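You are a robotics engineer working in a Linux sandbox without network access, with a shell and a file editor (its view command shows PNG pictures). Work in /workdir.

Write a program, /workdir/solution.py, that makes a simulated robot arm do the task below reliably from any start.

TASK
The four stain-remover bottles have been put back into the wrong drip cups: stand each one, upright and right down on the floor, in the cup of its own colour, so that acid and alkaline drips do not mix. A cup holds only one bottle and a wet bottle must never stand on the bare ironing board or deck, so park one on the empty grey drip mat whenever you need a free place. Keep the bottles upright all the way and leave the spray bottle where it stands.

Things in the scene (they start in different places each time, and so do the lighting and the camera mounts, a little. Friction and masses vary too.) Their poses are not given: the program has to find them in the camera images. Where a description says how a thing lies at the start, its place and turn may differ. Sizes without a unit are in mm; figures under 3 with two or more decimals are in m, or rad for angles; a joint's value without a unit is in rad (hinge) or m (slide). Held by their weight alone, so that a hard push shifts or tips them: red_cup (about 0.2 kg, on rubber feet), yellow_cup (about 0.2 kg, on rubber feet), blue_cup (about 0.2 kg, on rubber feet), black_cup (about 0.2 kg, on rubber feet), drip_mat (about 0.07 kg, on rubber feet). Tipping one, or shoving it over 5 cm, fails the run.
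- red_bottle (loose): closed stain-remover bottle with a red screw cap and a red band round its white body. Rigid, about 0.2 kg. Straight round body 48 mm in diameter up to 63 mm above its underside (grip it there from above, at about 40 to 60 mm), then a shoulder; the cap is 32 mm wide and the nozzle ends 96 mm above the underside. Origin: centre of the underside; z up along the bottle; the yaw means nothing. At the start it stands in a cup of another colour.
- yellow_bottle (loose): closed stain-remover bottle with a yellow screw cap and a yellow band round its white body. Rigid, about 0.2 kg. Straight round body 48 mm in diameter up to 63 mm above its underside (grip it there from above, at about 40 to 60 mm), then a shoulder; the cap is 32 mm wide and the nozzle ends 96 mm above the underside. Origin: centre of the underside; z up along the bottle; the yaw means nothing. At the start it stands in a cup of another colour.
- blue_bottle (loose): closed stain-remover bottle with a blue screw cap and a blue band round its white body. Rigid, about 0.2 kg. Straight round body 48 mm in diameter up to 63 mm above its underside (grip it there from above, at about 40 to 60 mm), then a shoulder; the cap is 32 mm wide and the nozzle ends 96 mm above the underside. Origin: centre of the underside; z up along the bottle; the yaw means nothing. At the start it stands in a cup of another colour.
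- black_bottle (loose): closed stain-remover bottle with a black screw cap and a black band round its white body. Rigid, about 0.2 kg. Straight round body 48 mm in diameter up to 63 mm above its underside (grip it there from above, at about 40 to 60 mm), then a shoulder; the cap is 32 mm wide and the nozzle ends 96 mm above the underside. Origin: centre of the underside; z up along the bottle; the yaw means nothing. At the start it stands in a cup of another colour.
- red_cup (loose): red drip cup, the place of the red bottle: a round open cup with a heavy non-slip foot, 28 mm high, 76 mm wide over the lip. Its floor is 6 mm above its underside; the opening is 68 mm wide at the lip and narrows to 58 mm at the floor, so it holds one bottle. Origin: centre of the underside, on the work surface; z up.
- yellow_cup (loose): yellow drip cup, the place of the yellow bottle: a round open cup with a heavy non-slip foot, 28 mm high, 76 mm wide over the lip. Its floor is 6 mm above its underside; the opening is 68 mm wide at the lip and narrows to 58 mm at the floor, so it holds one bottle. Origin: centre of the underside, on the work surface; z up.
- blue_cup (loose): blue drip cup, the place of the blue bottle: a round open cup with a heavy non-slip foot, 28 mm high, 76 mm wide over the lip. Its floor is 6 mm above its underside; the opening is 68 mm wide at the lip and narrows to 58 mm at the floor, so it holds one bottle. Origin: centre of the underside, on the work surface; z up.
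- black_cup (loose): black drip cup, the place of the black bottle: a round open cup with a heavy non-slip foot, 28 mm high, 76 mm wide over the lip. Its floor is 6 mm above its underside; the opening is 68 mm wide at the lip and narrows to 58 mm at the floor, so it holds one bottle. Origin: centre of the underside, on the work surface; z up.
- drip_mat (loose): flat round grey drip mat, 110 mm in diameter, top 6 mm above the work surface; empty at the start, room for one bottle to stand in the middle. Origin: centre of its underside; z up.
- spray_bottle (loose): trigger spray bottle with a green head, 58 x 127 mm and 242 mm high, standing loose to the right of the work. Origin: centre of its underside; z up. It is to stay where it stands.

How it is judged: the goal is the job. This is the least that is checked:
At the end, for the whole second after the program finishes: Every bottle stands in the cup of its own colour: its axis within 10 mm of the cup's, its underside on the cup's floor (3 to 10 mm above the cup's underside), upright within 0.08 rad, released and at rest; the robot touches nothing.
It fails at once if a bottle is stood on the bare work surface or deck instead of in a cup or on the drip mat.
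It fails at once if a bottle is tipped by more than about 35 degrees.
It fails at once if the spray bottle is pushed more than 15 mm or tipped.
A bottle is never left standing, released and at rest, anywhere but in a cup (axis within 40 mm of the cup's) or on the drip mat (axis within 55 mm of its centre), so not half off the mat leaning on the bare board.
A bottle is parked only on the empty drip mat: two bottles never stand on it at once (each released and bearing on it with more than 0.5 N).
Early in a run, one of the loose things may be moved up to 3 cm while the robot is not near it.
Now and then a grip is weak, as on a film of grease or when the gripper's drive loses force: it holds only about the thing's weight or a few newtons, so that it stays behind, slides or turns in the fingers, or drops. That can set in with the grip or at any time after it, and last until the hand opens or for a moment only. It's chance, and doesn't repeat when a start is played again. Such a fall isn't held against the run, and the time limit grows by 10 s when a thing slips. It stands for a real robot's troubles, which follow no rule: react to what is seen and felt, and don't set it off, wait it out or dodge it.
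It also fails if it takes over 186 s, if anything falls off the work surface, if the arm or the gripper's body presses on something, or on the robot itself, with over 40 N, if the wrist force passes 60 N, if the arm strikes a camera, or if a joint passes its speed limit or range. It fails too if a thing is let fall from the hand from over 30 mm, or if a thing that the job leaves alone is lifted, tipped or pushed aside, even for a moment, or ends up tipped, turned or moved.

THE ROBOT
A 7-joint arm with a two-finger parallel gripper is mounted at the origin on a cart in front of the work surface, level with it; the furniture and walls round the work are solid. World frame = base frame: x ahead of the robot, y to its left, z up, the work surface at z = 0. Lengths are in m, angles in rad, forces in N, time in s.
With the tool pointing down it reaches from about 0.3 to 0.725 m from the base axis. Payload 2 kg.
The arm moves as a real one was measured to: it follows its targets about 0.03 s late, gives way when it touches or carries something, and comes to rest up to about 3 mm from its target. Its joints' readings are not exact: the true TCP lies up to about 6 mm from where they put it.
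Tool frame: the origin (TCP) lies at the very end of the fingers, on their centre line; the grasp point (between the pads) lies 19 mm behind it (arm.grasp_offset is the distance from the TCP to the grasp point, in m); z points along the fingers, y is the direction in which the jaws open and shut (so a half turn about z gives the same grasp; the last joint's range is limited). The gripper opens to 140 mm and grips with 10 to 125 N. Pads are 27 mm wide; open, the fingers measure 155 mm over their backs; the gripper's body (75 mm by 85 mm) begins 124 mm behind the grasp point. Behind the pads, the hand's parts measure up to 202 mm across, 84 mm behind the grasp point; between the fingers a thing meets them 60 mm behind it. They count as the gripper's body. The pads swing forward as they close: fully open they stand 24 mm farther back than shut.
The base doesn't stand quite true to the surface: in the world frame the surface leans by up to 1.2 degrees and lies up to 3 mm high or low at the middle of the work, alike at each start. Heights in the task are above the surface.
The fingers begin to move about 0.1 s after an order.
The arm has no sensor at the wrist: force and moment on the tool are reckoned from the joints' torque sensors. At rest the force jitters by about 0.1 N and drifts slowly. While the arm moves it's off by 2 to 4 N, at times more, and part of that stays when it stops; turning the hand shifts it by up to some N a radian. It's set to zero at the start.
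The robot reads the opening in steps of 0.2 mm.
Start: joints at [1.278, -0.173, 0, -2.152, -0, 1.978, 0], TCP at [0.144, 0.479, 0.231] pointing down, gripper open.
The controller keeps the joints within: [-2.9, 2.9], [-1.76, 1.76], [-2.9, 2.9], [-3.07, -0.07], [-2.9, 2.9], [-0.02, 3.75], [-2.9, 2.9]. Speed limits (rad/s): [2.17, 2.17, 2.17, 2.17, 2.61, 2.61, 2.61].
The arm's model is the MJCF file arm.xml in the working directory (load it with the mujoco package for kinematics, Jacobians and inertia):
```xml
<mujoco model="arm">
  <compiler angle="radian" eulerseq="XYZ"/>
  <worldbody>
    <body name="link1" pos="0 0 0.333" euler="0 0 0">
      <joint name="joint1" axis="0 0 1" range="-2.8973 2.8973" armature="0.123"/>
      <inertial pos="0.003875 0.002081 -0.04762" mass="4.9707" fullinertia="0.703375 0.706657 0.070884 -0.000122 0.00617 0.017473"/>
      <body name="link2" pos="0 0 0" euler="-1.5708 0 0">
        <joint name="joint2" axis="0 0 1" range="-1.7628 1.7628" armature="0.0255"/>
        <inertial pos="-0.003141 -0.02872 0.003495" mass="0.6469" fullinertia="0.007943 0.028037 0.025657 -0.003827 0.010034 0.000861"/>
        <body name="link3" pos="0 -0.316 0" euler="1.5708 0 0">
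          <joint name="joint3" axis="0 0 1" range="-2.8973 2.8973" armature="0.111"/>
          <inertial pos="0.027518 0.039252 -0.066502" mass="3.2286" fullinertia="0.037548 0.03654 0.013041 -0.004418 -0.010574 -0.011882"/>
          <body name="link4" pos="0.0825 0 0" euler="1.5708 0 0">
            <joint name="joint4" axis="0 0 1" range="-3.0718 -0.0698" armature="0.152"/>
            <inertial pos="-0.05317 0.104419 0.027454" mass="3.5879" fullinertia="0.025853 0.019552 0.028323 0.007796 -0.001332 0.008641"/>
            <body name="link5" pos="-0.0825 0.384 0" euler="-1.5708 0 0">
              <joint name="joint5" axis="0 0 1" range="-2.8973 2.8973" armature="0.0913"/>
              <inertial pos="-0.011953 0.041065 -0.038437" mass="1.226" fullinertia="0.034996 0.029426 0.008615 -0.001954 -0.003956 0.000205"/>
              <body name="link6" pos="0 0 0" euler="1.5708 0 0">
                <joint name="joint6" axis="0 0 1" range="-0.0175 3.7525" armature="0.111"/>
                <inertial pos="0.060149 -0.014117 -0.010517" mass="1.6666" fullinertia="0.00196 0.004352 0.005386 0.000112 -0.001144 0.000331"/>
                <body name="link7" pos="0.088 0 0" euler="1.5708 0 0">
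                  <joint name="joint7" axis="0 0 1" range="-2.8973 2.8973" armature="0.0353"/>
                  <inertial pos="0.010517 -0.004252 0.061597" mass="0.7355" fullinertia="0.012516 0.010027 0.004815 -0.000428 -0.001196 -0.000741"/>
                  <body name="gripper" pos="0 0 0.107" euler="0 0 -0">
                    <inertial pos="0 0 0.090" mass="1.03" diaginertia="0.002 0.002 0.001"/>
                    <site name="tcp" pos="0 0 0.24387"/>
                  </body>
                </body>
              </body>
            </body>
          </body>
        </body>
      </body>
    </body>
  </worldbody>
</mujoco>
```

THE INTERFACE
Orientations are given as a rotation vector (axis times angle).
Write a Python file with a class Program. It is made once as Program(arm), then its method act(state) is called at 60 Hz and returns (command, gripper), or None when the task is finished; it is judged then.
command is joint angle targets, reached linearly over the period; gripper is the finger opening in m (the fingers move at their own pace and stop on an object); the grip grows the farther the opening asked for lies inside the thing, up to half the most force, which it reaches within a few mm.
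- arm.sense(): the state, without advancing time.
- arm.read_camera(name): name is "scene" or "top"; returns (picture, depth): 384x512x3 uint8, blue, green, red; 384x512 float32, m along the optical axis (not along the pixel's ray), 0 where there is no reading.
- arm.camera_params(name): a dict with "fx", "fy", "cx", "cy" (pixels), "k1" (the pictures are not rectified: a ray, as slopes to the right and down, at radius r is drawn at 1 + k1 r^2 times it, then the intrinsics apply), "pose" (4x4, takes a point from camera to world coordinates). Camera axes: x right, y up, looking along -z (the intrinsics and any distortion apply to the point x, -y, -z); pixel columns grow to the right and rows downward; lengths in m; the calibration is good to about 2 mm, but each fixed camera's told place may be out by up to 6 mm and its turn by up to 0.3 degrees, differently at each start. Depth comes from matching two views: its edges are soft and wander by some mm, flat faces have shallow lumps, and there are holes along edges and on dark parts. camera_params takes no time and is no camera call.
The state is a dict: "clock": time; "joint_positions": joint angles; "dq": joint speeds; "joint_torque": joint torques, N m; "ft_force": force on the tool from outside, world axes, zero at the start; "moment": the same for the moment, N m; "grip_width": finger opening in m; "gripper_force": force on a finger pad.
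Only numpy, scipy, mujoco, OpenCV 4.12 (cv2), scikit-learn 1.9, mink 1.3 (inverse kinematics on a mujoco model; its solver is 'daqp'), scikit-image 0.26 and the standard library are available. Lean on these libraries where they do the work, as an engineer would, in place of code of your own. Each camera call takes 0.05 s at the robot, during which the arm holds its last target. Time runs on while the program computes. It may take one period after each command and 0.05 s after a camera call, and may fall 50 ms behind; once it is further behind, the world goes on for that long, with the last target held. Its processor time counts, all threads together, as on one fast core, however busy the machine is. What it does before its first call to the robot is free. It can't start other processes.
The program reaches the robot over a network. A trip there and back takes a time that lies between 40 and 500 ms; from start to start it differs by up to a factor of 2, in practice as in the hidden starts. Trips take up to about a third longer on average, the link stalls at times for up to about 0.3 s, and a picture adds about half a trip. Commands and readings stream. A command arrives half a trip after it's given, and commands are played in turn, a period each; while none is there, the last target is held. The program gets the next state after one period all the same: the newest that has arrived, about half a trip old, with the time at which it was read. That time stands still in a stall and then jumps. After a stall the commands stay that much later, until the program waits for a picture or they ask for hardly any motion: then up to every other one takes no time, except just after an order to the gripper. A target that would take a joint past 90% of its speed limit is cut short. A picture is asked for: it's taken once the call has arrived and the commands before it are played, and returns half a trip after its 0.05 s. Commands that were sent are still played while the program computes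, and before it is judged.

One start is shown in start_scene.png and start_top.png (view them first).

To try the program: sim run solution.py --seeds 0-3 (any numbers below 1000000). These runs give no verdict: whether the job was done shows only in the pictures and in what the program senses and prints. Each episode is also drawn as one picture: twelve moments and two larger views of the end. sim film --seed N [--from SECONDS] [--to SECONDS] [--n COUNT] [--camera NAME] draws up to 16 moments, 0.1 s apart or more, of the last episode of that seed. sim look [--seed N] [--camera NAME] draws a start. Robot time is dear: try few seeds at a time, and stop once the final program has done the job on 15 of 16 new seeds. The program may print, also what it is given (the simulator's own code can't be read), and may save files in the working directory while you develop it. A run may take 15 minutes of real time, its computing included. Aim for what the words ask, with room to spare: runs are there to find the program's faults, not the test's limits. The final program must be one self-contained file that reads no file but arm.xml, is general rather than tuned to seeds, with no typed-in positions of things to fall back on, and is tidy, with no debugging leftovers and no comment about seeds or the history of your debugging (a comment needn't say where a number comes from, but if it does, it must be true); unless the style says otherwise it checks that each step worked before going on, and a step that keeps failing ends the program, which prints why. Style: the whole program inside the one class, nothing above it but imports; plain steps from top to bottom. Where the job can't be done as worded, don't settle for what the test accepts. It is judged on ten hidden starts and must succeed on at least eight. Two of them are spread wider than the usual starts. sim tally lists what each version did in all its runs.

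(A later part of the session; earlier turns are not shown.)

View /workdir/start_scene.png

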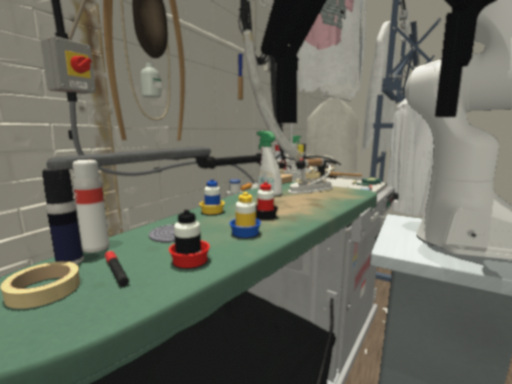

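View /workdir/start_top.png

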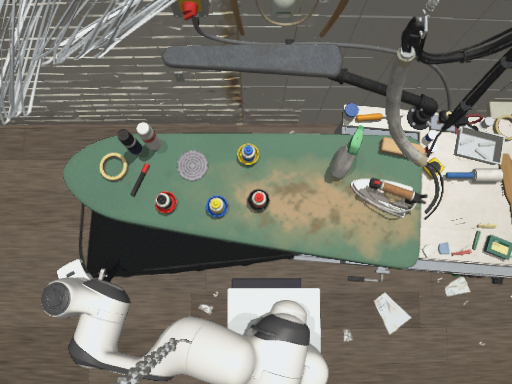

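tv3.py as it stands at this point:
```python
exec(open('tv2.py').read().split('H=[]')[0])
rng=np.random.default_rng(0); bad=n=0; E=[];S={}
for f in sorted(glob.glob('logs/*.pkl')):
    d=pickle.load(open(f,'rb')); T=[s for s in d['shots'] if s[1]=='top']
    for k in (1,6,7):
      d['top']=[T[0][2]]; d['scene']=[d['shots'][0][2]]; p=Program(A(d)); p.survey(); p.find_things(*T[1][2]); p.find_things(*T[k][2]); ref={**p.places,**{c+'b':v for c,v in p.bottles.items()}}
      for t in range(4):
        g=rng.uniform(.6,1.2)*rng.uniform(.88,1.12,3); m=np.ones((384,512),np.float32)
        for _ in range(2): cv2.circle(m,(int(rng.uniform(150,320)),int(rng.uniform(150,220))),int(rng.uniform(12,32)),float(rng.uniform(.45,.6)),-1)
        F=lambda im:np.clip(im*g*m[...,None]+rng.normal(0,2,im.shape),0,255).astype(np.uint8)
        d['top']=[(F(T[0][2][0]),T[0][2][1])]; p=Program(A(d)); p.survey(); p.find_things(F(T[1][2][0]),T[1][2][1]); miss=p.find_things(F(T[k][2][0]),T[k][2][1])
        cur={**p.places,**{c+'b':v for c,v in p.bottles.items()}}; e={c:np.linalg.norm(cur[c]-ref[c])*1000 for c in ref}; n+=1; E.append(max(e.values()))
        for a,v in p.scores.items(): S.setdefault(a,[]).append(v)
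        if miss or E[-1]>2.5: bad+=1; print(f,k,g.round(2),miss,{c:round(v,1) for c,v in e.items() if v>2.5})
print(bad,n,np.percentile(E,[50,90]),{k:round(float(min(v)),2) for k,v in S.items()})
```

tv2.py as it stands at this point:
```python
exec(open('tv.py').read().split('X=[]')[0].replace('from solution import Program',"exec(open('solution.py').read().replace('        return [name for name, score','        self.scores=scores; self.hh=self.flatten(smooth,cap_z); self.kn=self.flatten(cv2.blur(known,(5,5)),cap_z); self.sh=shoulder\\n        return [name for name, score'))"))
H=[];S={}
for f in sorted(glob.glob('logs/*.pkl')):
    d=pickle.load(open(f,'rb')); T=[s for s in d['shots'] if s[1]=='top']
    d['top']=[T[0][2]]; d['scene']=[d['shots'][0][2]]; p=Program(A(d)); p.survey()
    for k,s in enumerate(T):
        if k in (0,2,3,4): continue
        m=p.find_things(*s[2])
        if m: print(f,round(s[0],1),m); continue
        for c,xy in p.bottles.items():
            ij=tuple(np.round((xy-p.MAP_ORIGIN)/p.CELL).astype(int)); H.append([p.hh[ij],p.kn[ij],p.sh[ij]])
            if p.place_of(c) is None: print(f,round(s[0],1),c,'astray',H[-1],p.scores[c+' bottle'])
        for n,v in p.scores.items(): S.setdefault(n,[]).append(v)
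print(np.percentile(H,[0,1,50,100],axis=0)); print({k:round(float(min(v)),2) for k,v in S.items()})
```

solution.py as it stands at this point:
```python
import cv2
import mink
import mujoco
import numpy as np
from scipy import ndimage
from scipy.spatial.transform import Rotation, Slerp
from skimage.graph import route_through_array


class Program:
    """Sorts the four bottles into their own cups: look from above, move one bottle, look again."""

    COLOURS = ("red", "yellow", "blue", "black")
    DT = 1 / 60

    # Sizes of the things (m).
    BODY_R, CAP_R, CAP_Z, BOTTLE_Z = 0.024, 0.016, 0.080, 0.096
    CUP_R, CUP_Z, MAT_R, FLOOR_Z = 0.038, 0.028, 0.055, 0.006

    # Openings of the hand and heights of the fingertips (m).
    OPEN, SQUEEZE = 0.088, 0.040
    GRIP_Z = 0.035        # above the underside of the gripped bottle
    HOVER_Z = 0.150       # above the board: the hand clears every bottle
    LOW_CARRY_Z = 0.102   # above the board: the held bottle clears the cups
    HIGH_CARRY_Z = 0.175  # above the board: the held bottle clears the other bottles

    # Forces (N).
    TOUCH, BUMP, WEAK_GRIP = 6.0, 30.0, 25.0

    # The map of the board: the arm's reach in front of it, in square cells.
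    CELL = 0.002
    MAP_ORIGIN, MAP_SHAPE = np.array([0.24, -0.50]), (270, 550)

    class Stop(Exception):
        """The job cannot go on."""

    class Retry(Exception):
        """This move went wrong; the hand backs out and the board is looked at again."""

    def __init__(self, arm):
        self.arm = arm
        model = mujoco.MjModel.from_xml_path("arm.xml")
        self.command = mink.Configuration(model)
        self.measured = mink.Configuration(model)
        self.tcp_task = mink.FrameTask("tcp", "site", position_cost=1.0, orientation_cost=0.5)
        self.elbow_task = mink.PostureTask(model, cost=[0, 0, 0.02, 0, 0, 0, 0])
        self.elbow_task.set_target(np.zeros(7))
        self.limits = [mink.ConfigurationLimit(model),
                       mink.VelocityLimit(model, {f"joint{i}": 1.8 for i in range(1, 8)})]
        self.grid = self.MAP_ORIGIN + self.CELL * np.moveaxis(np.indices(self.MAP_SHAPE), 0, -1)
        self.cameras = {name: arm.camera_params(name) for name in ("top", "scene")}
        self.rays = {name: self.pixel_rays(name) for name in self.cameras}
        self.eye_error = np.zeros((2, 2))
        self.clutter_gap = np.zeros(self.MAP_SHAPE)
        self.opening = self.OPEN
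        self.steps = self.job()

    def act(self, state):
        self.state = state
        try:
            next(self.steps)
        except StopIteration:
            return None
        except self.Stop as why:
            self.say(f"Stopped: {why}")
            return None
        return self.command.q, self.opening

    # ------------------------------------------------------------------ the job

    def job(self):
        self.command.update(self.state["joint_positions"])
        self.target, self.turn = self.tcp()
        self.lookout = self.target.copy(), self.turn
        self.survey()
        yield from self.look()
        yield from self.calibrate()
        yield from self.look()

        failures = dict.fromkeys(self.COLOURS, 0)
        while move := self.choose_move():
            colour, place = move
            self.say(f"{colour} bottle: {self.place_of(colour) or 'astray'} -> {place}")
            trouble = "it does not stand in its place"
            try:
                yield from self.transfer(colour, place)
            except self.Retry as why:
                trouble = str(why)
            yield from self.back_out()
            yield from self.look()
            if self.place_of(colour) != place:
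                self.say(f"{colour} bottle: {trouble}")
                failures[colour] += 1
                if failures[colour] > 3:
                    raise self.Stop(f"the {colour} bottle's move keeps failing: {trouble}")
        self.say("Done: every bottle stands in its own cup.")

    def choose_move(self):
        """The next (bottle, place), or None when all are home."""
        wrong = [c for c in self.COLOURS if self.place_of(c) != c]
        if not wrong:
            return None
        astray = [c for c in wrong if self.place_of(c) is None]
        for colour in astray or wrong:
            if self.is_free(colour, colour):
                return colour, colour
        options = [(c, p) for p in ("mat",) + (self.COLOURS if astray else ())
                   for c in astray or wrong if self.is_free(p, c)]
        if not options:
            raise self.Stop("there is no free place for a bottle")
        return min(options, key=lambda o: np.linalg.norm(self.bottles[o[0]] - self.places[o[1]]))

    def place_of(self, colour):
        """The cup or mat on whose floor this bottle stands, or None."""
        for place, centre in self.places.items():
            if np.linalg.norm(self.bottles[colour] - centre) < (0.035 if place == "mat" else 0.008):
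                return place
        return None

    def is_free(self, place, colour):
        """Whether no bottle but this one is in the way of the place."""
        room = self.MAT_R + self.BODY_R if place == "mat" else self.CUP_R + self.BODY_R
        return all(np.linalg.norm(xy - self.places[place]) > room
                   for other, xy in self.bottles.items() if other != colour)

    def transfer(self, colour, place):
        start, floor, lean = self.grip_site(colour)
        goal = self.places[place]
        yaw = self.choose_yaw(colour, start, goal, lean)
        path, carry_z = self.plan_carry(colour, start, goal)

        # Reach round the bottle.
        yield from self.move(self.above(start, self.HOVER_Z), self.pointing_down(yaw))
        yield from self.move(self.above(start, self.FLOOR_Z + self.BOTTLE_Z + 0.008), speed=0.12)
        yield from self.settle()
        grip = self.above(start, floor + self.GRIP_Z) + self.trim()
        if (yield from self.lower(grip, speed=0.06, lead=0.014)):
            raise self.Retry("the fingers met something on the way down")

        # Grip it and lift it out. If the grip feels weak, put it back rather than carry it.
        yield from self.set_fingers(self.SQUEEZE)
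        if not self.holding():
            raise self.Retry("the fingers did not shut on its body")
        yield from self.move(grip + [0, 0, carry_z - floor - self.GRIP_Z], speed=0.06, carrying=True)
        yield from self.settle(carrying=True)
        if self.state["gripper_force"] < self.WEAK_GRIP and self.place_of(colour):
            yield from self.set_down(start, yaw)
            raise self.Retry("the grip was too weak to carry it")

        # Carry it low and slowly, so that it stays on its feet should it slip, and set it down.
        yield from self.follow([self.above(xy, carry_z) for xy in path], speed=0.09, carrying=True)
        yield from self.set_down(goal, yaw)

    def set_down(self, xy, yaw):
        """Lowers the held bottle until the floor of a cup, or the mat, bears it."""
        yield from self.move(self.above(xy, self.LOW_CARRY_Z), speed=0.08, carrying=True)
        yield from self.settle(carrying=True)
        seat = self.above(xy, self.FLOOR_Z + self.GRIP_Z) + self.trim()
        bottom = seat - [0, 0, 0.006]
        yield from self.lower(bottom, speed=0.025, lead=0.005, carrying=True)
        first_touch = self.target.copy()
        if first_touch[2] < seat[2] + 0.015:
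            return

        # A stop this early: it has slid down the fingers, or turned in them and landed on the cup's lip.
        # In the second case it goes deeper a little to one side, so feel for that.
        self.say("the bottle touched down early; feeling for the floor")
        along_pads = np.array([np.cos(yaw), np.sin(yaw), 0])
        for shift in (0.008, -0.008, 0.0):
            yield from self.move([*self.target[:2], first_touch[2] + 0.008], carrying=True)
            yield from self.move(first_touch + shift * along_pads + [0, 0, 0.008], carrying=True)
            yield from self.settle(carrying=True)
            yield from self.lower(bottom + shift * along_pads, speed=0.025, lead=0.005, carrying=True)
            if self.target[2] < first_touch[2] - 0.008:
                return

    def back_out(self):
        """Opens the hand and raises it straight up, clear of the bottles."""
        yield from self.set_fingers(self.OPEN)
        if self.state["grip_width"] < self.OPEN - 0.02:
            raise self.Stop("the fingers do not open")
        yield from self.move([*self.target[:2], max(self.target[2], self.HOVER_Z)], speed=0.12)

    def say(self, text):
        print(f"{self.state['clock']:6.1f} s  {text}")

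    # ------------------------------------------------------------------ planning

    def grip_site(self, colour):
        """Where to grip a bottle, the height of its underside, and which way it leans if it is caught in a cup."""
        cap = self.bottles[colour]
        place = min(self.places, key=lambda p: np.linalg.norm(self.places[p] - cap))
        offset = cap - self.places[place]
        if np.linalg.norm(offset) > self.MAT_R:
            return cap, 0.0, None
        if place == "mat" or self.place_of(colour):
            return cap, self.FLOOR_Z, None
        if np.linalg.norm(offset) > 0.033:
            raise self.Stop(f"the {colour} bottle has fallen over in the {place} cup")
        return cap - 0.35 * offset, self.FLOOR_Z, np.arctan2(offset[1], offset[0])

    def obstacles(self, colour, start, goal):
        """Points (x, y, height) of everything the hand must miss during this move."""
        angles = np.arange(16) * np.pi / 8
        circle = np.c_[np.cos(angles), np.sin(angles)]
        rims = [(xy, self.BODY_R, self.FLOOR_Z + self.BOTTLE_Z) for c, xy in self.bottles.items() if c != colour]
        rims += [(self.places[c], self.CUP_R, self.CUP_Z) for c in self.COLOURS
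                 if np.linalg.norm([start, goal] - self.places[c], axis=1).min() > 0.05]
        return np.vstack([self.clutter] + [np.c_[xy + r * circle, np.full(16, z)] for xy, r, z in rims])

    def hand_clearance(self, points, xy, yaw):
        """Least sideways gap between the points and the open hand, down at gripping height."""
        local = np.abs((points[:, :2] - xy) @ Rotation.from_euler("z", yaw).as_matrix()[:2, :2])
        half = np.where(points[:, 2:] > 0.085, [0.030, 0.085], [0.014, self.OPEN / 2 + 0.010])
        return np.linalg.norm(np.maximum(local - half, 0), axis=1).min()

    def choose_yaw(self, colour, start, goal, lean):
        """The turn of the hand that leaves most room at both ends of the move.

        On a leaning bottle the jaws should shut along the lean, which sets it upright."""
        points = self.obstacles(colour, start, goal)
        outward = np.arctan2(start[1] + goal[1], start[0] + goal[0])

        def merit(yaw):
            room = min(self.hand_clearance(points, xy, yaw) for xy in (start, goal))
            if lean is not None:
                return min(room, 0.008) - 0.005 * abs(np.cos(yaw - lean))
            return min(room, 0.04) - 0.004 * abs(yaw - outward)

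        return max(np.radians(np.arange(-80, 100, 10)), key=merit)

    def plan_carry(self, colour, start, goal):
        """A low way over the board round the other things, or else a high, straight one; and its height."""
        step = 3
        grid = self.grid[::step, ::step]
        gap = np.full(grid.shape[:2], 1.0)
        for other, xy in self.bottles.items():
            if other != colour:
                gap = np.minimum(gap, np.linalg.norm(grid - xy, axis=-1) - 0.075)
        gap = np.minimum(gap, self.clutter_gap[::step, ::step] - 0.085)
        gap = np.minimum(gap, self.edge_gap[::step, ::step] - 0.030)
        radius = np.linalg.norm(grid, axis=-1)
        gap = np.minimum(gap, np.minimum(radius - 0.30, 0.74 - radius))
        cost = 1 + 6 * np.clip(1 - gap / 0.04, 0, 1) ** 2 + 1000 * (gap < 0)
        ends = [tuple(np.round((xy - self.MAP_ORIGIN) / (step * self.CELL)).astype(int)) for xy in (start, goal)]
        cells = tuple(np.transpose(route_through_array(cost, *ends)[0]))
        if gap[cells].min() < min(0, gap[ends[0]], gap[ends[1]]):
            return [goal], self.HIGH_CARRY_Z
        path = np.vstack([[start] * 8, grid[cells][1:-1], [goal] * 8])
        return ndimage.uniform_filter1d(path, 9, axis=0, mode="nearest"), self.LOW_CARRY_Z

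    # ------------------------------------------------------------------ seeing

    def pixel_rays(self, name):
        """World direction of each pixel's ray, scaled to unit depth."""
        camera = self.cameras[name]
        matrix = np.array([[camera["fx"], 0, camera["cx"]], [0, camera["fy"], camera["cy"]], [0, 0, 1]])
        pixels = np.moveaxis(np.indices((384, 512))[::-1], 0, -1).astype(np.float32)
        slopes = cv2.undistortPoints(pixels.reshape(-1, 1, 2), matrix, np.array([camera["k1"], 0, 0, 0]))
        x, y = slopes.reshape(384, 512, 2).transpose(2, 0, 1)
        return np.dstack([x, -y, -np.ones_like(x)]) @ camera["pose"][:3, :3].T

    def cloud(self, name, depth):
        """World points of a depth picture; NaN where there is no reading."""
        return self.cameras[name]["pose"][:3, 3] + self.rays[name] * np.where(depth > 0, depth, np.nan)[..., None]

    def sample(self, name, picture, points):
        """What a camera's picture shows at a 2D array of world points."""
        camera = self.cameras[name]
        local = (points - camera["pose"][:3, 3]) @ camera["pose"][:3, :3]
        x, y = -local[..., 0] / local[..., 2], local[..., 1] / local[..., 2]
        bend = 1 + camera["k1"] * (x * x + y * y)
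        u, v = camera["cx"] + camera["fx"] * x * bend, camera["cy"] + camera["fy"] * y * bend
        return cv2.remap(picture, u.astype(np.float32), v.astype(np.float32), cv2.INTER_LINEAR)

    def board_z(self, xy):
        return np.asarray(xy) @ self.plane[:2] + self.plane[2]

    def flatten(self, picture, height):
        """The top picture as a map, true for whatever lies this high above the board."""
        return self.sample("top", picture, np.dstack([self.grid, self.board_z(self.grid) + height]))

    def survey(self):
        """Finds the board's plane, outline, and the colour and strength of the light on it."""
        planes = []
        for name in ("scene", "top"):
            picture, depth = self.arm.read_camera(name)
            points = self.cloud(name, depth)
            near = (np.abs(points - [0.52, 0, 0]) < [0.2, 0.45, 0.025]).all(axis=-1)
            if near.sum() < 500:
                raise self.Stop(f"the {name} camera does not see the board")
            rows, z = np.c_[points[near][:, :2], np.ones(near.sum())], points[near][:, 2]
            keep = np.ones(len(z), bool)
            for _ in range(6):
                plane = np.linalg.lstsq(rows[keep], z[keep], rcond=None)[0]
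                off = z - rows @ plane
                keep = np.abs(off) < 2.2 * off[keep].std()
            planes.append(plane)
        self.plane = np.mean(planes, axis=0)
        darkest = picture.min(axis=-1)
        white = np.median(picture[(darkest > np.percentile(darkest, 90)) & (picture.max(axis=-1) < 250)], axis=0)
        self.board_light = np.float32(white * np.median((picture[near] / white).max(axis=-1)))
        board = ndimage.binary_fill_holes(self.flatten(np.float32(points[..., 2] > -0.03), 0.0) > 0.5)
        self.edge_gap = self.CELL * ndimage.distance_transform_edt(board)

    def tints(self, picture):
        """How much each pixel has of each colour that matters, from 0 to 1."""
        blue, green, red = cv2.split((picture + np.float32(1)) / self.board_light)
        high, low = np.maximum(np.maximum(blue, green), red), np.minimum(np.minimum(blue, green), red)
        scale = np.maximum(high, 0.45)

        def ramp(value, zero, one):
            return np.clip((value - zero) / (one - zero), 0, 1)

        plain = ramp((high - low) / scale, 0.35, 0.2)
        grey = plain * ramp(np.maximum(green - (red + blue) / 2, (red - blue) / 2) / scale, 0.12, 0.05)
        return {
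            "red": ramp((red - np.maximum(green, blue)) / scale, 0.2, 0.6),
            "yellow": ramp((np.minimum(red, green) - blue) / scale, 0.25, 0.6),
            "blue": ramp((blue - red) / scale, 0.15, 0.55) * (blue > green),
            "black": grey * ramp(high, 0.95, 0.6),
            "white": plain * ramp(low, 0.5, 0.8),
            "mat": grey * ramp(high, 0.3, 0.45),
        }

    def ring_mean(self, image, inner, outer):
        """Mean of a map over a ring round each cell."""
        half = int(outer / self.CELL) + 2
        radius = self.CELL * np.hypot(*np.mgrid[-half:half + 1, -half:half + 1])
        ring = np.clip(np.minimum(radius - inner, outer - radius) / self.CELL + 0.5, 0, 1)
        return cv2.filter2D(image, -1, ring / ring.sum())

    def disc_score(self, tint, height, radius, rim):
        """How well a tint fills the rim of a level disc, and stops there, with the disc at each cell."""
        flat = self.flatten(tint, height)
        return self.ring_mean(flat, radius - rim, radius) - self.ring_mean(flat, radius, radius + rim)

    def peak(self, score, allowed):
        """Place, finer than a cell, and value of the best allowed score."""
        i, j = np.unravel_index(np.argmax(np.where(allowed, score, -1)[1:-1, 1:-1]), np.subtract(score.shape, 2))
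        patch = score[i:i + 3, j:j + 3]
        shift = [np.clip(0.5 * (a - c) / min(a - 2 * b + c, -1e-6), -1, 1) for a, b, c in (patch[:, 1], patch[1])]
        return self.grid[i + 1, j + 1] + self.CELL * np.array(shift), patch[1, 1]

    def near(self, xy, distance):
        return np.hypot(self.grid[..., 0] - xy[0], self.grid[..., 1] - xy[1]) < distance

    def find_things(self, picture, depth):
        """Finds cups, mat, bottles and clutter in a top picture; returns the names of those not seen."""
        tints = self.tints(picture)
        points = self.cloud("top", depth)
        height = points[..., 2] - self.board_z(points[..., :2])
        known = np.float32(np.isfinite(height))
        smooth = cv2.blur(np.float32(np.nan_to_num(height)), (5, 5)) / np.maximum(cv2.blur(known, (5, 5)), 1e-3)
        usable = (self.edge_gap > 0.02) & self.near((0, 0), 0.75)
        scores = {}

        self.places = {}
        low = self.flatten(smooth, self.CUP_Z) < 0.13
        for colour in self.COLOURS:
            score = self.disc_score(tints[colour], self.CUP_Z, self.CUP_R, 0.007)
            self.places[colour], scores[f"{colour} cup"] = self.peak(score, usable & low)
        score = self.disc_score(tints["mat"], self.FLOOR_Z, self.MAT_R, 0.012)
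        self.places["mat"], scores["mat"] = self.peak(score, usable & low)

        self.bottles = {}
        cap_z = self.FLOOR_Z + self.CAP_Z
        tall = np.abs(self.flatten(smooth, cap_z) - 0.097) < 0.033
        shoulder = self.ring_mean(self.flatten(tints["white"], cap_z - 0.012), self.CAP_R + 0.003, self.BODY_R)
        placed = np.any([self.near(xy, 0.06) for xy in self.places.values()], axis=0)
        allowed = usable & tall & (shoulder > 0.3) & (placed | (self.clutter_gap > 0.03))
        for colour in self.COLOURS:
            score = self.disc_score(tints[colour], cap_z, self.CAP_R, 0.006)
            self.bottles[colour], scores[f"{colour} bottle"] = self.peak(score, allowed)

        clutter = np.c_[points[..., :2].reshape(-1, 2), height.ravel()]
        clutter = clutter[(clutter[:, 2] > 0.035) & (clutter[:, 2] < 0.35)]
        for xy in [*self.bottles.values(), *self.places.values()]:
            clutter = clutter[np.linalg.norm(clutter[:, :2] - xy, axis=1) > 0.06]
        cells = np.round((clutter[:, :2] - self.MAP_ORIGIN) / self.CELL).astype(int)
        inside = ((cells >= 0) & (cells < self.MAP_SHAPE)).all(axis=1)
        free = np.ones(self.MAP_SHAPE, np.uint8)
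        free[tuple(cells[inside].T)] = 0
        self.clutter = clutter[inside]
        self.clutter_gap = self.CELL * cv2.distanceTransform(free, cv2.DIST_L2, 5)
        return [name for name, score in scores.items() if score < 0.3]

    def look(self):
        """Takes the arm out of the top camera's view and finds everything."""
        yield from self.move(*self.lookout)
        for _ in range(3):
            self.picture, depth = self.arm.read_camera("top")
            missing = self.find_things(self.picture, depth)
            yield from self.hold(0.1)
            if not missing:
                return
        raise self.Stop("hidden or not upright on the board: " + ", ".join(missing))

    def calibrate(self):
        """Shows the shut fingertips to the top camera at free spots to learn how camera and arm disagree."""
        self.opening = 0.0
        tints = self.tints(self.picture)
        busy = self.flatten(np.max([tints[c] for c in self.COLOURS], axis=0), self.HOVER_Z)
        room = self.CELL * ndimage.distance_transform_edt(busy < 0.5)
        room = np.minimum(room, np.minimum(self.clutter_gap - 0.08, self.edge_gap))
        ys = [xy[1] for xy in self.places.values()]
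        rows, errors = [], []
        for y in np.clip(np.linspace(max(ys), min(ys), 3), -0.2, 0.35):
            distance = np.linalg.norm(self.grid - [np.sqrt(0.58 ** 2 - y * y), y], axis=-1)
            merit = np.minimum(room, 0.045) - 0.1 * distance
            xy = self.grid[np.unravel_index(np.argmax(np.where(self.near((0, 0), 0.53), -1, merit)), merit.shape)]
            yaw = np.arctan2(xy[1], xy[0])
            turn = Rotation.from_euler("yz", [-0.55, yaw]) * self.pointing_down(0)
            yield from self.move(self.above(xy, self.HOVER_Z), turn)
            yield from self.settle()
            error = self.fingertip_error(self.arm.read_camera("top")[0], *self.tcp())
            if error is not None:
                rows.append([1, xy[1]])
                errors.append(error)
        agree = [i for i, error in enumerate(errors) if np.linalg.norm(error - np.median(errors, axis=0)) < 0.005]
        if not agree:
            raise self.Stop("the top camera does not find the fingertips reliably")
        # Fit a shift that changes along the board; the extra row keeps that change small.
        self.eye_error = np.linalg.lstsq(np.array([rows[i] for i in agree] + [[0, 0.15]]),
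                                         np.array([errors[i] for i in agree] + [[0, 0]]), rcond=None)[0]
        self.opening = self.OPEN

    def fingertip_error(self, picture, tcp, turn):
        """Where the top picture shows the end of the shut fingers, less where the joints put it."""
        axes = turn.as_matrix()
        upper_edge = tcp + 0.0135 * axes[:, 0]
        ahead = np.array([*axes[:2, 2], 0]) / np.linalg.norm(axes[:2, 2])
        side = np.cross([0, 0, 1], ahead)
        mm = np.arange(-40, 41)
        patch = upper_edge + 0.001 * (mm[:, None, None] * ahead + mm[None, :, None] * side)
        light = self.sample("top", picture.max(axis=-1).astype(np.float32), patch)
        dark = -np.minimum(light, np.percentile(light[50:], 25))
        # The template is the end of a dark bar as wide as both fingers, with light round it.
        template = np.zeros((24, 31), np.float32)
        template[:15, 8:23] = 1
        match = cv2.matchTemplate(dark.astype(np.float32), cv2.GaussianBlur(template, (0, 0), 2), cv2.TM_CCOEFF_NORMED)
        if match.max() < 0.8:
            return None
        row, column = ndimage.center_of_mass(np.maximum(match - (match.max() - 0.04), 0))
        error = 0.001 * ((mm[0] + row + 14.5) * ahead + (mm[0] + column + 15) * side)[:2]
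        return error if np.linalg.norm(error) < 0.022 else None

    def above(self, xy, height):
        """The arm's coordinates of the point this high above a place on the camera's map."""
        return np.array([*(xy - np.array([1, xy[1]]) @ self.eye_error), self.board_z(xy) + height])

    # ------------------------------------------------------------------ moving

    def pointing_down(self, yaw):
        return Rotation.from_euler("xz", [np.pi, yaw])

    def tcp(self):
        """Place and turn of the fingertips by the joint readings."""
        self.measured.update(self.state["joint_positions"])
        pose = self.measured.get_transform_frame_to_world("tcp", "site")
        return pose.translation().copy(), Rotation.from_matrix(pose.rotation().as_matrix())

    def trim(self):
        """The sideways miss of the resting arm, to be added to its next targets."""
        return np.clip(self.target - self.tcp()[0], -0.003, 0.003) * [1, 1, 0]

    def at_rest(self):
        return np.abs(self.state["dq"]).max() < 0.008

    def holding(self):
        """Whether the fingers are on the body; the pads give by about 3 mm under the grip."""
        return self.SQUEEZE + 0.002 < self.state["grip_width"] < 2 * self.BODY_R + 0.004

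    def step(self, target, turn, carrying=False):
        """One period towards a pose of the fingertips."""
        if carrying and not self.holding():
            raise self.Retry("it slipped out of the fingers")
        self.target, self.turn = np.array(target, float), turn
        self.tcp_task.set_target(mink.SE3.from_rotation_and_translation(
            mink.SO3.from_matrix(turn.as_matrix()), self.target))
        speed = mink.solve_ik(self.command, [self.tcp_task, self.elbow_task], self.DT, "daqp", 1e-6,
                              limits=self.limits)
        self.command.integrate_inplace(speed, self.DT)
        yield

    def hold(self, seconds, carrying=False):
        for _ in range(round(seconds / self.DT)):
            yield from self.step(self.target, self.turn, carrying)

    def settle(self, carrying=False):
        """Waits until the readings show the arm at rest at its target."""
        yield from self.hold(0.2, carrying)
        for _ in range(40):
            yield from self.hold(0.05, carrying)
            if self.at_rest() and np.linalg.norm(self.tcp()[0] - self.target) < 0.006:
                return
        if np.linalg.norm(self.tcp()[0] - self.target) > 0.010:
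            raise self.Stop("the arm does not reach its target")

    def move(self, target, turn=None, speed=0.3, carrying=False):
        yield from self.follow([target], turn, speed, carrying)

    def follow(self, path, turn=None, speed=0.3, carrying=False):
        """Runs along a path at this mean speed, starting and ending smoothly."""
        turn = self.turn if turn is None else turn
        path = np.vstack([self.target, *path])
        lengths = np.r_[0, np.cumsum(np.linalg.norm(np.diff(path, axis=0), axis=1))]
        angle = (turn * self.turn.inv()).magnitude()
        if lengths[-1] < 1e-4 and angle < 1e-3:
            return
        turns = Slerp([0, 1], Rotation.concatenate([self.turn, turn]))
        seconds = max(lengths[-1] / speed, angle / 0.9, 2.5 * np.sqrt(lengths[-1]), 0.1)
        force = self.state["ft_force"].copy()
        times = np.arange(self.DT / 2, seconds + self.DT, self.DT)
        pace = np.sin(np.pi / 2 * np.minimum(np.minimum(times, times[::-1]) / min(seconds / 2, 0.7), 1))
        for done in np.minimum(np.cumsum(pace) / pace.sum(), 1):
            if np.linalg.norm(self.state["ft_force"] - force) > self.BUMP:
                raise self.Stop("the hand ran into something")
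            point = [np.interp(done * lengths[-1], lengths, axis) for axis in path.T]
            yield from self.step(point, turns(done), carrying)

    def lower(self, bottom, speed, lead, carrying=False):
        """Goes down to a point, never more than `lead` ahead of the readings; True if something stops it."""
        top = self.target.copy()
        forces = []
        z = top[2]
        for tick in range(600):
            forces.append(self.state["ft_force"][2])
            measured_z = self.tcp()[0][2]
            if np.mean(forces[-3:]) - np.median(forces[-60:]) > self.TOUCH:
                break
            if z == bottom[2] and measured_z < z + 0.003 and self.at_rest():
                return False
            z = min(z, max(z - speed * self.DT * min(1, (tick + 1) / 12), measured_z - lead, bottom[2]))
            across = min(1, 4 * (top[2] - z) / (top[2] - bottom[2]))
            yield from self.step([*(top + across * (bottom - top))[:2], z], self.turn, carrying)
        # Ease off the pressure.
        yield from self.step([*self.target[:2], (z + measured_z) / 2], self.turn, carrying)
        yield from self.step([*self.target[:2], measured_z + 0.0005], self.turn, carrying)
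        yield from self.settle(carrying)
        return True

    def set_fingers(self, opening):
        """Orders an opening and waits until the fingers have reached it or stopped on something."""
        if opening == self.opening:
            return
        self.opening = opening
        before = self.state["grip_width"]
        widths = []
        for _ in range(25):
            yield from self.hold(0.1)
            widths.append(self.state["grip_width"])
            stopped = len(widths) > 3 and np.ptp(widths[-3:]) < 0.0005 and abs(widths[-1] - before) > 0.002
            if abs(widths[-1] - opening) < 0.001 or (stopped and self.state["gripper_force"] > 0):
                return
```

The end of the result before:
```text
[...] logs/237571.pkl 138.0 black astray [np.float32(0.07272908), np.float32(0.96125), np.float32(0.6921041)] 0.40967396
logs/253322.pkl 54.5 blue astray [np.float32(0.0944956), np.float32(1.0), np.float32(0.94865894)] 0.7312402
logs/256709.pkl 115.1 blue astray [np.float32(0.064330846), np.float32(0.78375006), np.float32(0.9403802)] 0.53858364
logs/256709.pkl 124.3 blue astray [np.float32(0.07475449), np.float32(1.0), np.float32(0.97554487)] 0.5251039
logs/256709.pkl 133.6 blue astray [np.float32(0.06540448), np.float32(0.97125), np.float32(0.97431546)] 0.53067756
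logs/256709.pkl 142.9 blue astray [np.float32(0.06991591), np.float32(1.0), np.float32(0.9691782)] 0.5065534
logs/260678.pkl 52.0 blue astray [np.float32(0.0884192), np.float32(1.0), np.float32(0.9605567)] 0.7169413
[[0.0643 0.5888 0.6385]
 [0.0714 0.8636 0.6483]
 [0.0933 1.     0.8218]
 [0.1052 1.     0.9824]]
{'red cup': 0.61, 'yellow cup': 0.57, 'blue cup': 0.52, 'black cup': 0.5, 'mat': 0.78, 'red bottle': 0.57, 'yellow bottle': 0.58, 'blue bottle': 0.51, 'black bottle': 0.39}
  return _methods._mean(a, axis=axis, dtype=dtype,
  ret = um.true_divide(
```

```bash
cd /workdir; python3 - <<'E'
s=open('solution.py').read()
def rep(a,b):
    global s
    assert s.count(a)==1,a
    s=s.replace(a,b)
rep('''            "white": plain * ramp(low, 0.5, 0.8),
''','''            "black cap": grey * ramp(high / cv2.dilate(high, np.ones((11, 11))), 0.8, 0.5),
''')
rep('''        plain = ramp((high - low) / scale, 0.35, 0.2)
        grey = plain * ramp(np.maximum(green - (red + blue) / 2, (red - blue) / 2) / scale, 0.12, 0.05)
''','''        grey = (ramp((high - low) / scale, 0.35, 0.2)
                * ramp(np.maximum(green - (red + blue) / 2, (red - blue) / 2) / scale, 0.12, 0.05))
''')
rep('''        shoulder = self.ring_mean(self.flatten(tints["white"], cap_z - 0.012), self.CAP_R + 0.003, self.BODY_R)
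''','')
rep(" & (shoulder > 0.3)","")
rep('self.disc_score(tints[colour], cap_z,','self.disc_score(tints["black cap" if colour == "black" else colour], cap_z,')
rep('''        darkest = picture.min(axis=-1)
        white = np.median(picture[(darkest > np.percentile(darkest, 90)) & (picture.max(axis=-1) < 250)], axis=0)
''','''        unclipped = picture[picture.max(axis=-1) < 250]
        white = np.median(unclipped[unclipped.min(axis=1) >= np.percentile(unclipped.min(axis=1), 90)], axis=0)
''')
open('solution.py','w').write(s)
E
sed -i 's/; self.sh=shoulder/; self.sh=self.kn/' tv2.py; python3 tv3.py; python3 tv2.py
```

```text
logs/230170.pkl 1 [0.84 0.81 0.81] [] {'blackb': np.float64(6.9)}
logs/251069.pkl 6 [0.77 0.67 0.69] [] {'blackb': np.float64(4.9)}
logs/253322.pkl 6 [0.98 0.87 0.9 ] [] {'blackb': np.float64(4.3)}
logs/255991.pkl 6 [0.62 0.59 0.57] [] {'blackb': np.float64(3.3)}
4 168 [0.4505 1.084 ] {'red cup': 0.61, 'yellow cup': 0.55, 'blue cup': 0.58, 'black cup': 0.35, 'mat': 0.6, 'red bottle': 0.6, 'yellow bottle': 0.57, 'blue bottle': 0.61, 'black bottle': 0.36}
logs/237571.pkl 112.0 black astray [np.float32(0.07213343), np.float32(1.0), np.float32(1.0)] 0.4206894
logs/237571.pkl 120.5 black astray [np.float32(0.06948727), np.float32(0.98375), np.float32(0.98375)] 0.39945507
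logs/237571.pkl 129.4 black astray [np.float32(0.0684102), np.float32(1.0), np.float32(1.0)] 0.4029143
logs/237571.pkl 138.0 black astray [np.float32(0.07185074), np.float32(0.96), np.float32(0.96)] 0.4057478
logs/253322.pkl 54.5 blue astray [np.float32(0.0944956), np.float32(1.0), np.float32(1.0)] 0.7312402
logs/256709.pkl 115.1 blue astray [np.float32(0.064330846), np.float32(0.78375006), np.float32(0.78375006)] 0.53858364
logs/256709.pkl 124.3 blue astray [np.float32(0.07475449), np.float32(1.0), np.float32(1.0)] 0.5251039
logs/256709.pkl 133.6 blue astray [np.float32(0.06540448), np.float32(0.97125), np.float32(0.97125)] 0.53067756
logs/256709.pkl 142.9 blue astray [np.float32(0.06991591), np.float32(1.0), np.float32(1.0)] 0.5065534
logs/260678.pkl 52.0 blue astray [np.float32(0.0884192), np.float32(1.0), np.float32(1.0)] 0.716989
[[0.0643 0.5888 0.5888]
 [0.0711 0.8636 0.8636]
 [0.0933 1.     1.    ]
 [0.1057 1.     1.    ]]
{'red cup': 0.61, 'yellow cup': 0.57, 'blue cup': 0.52, 'black cup': 0.5, 'mat': 0.78, 'red bottle': 0.57, 'yellow bottle': 0.58, 'blue bottle': 0.51, 'black bottle': 0.4}
```

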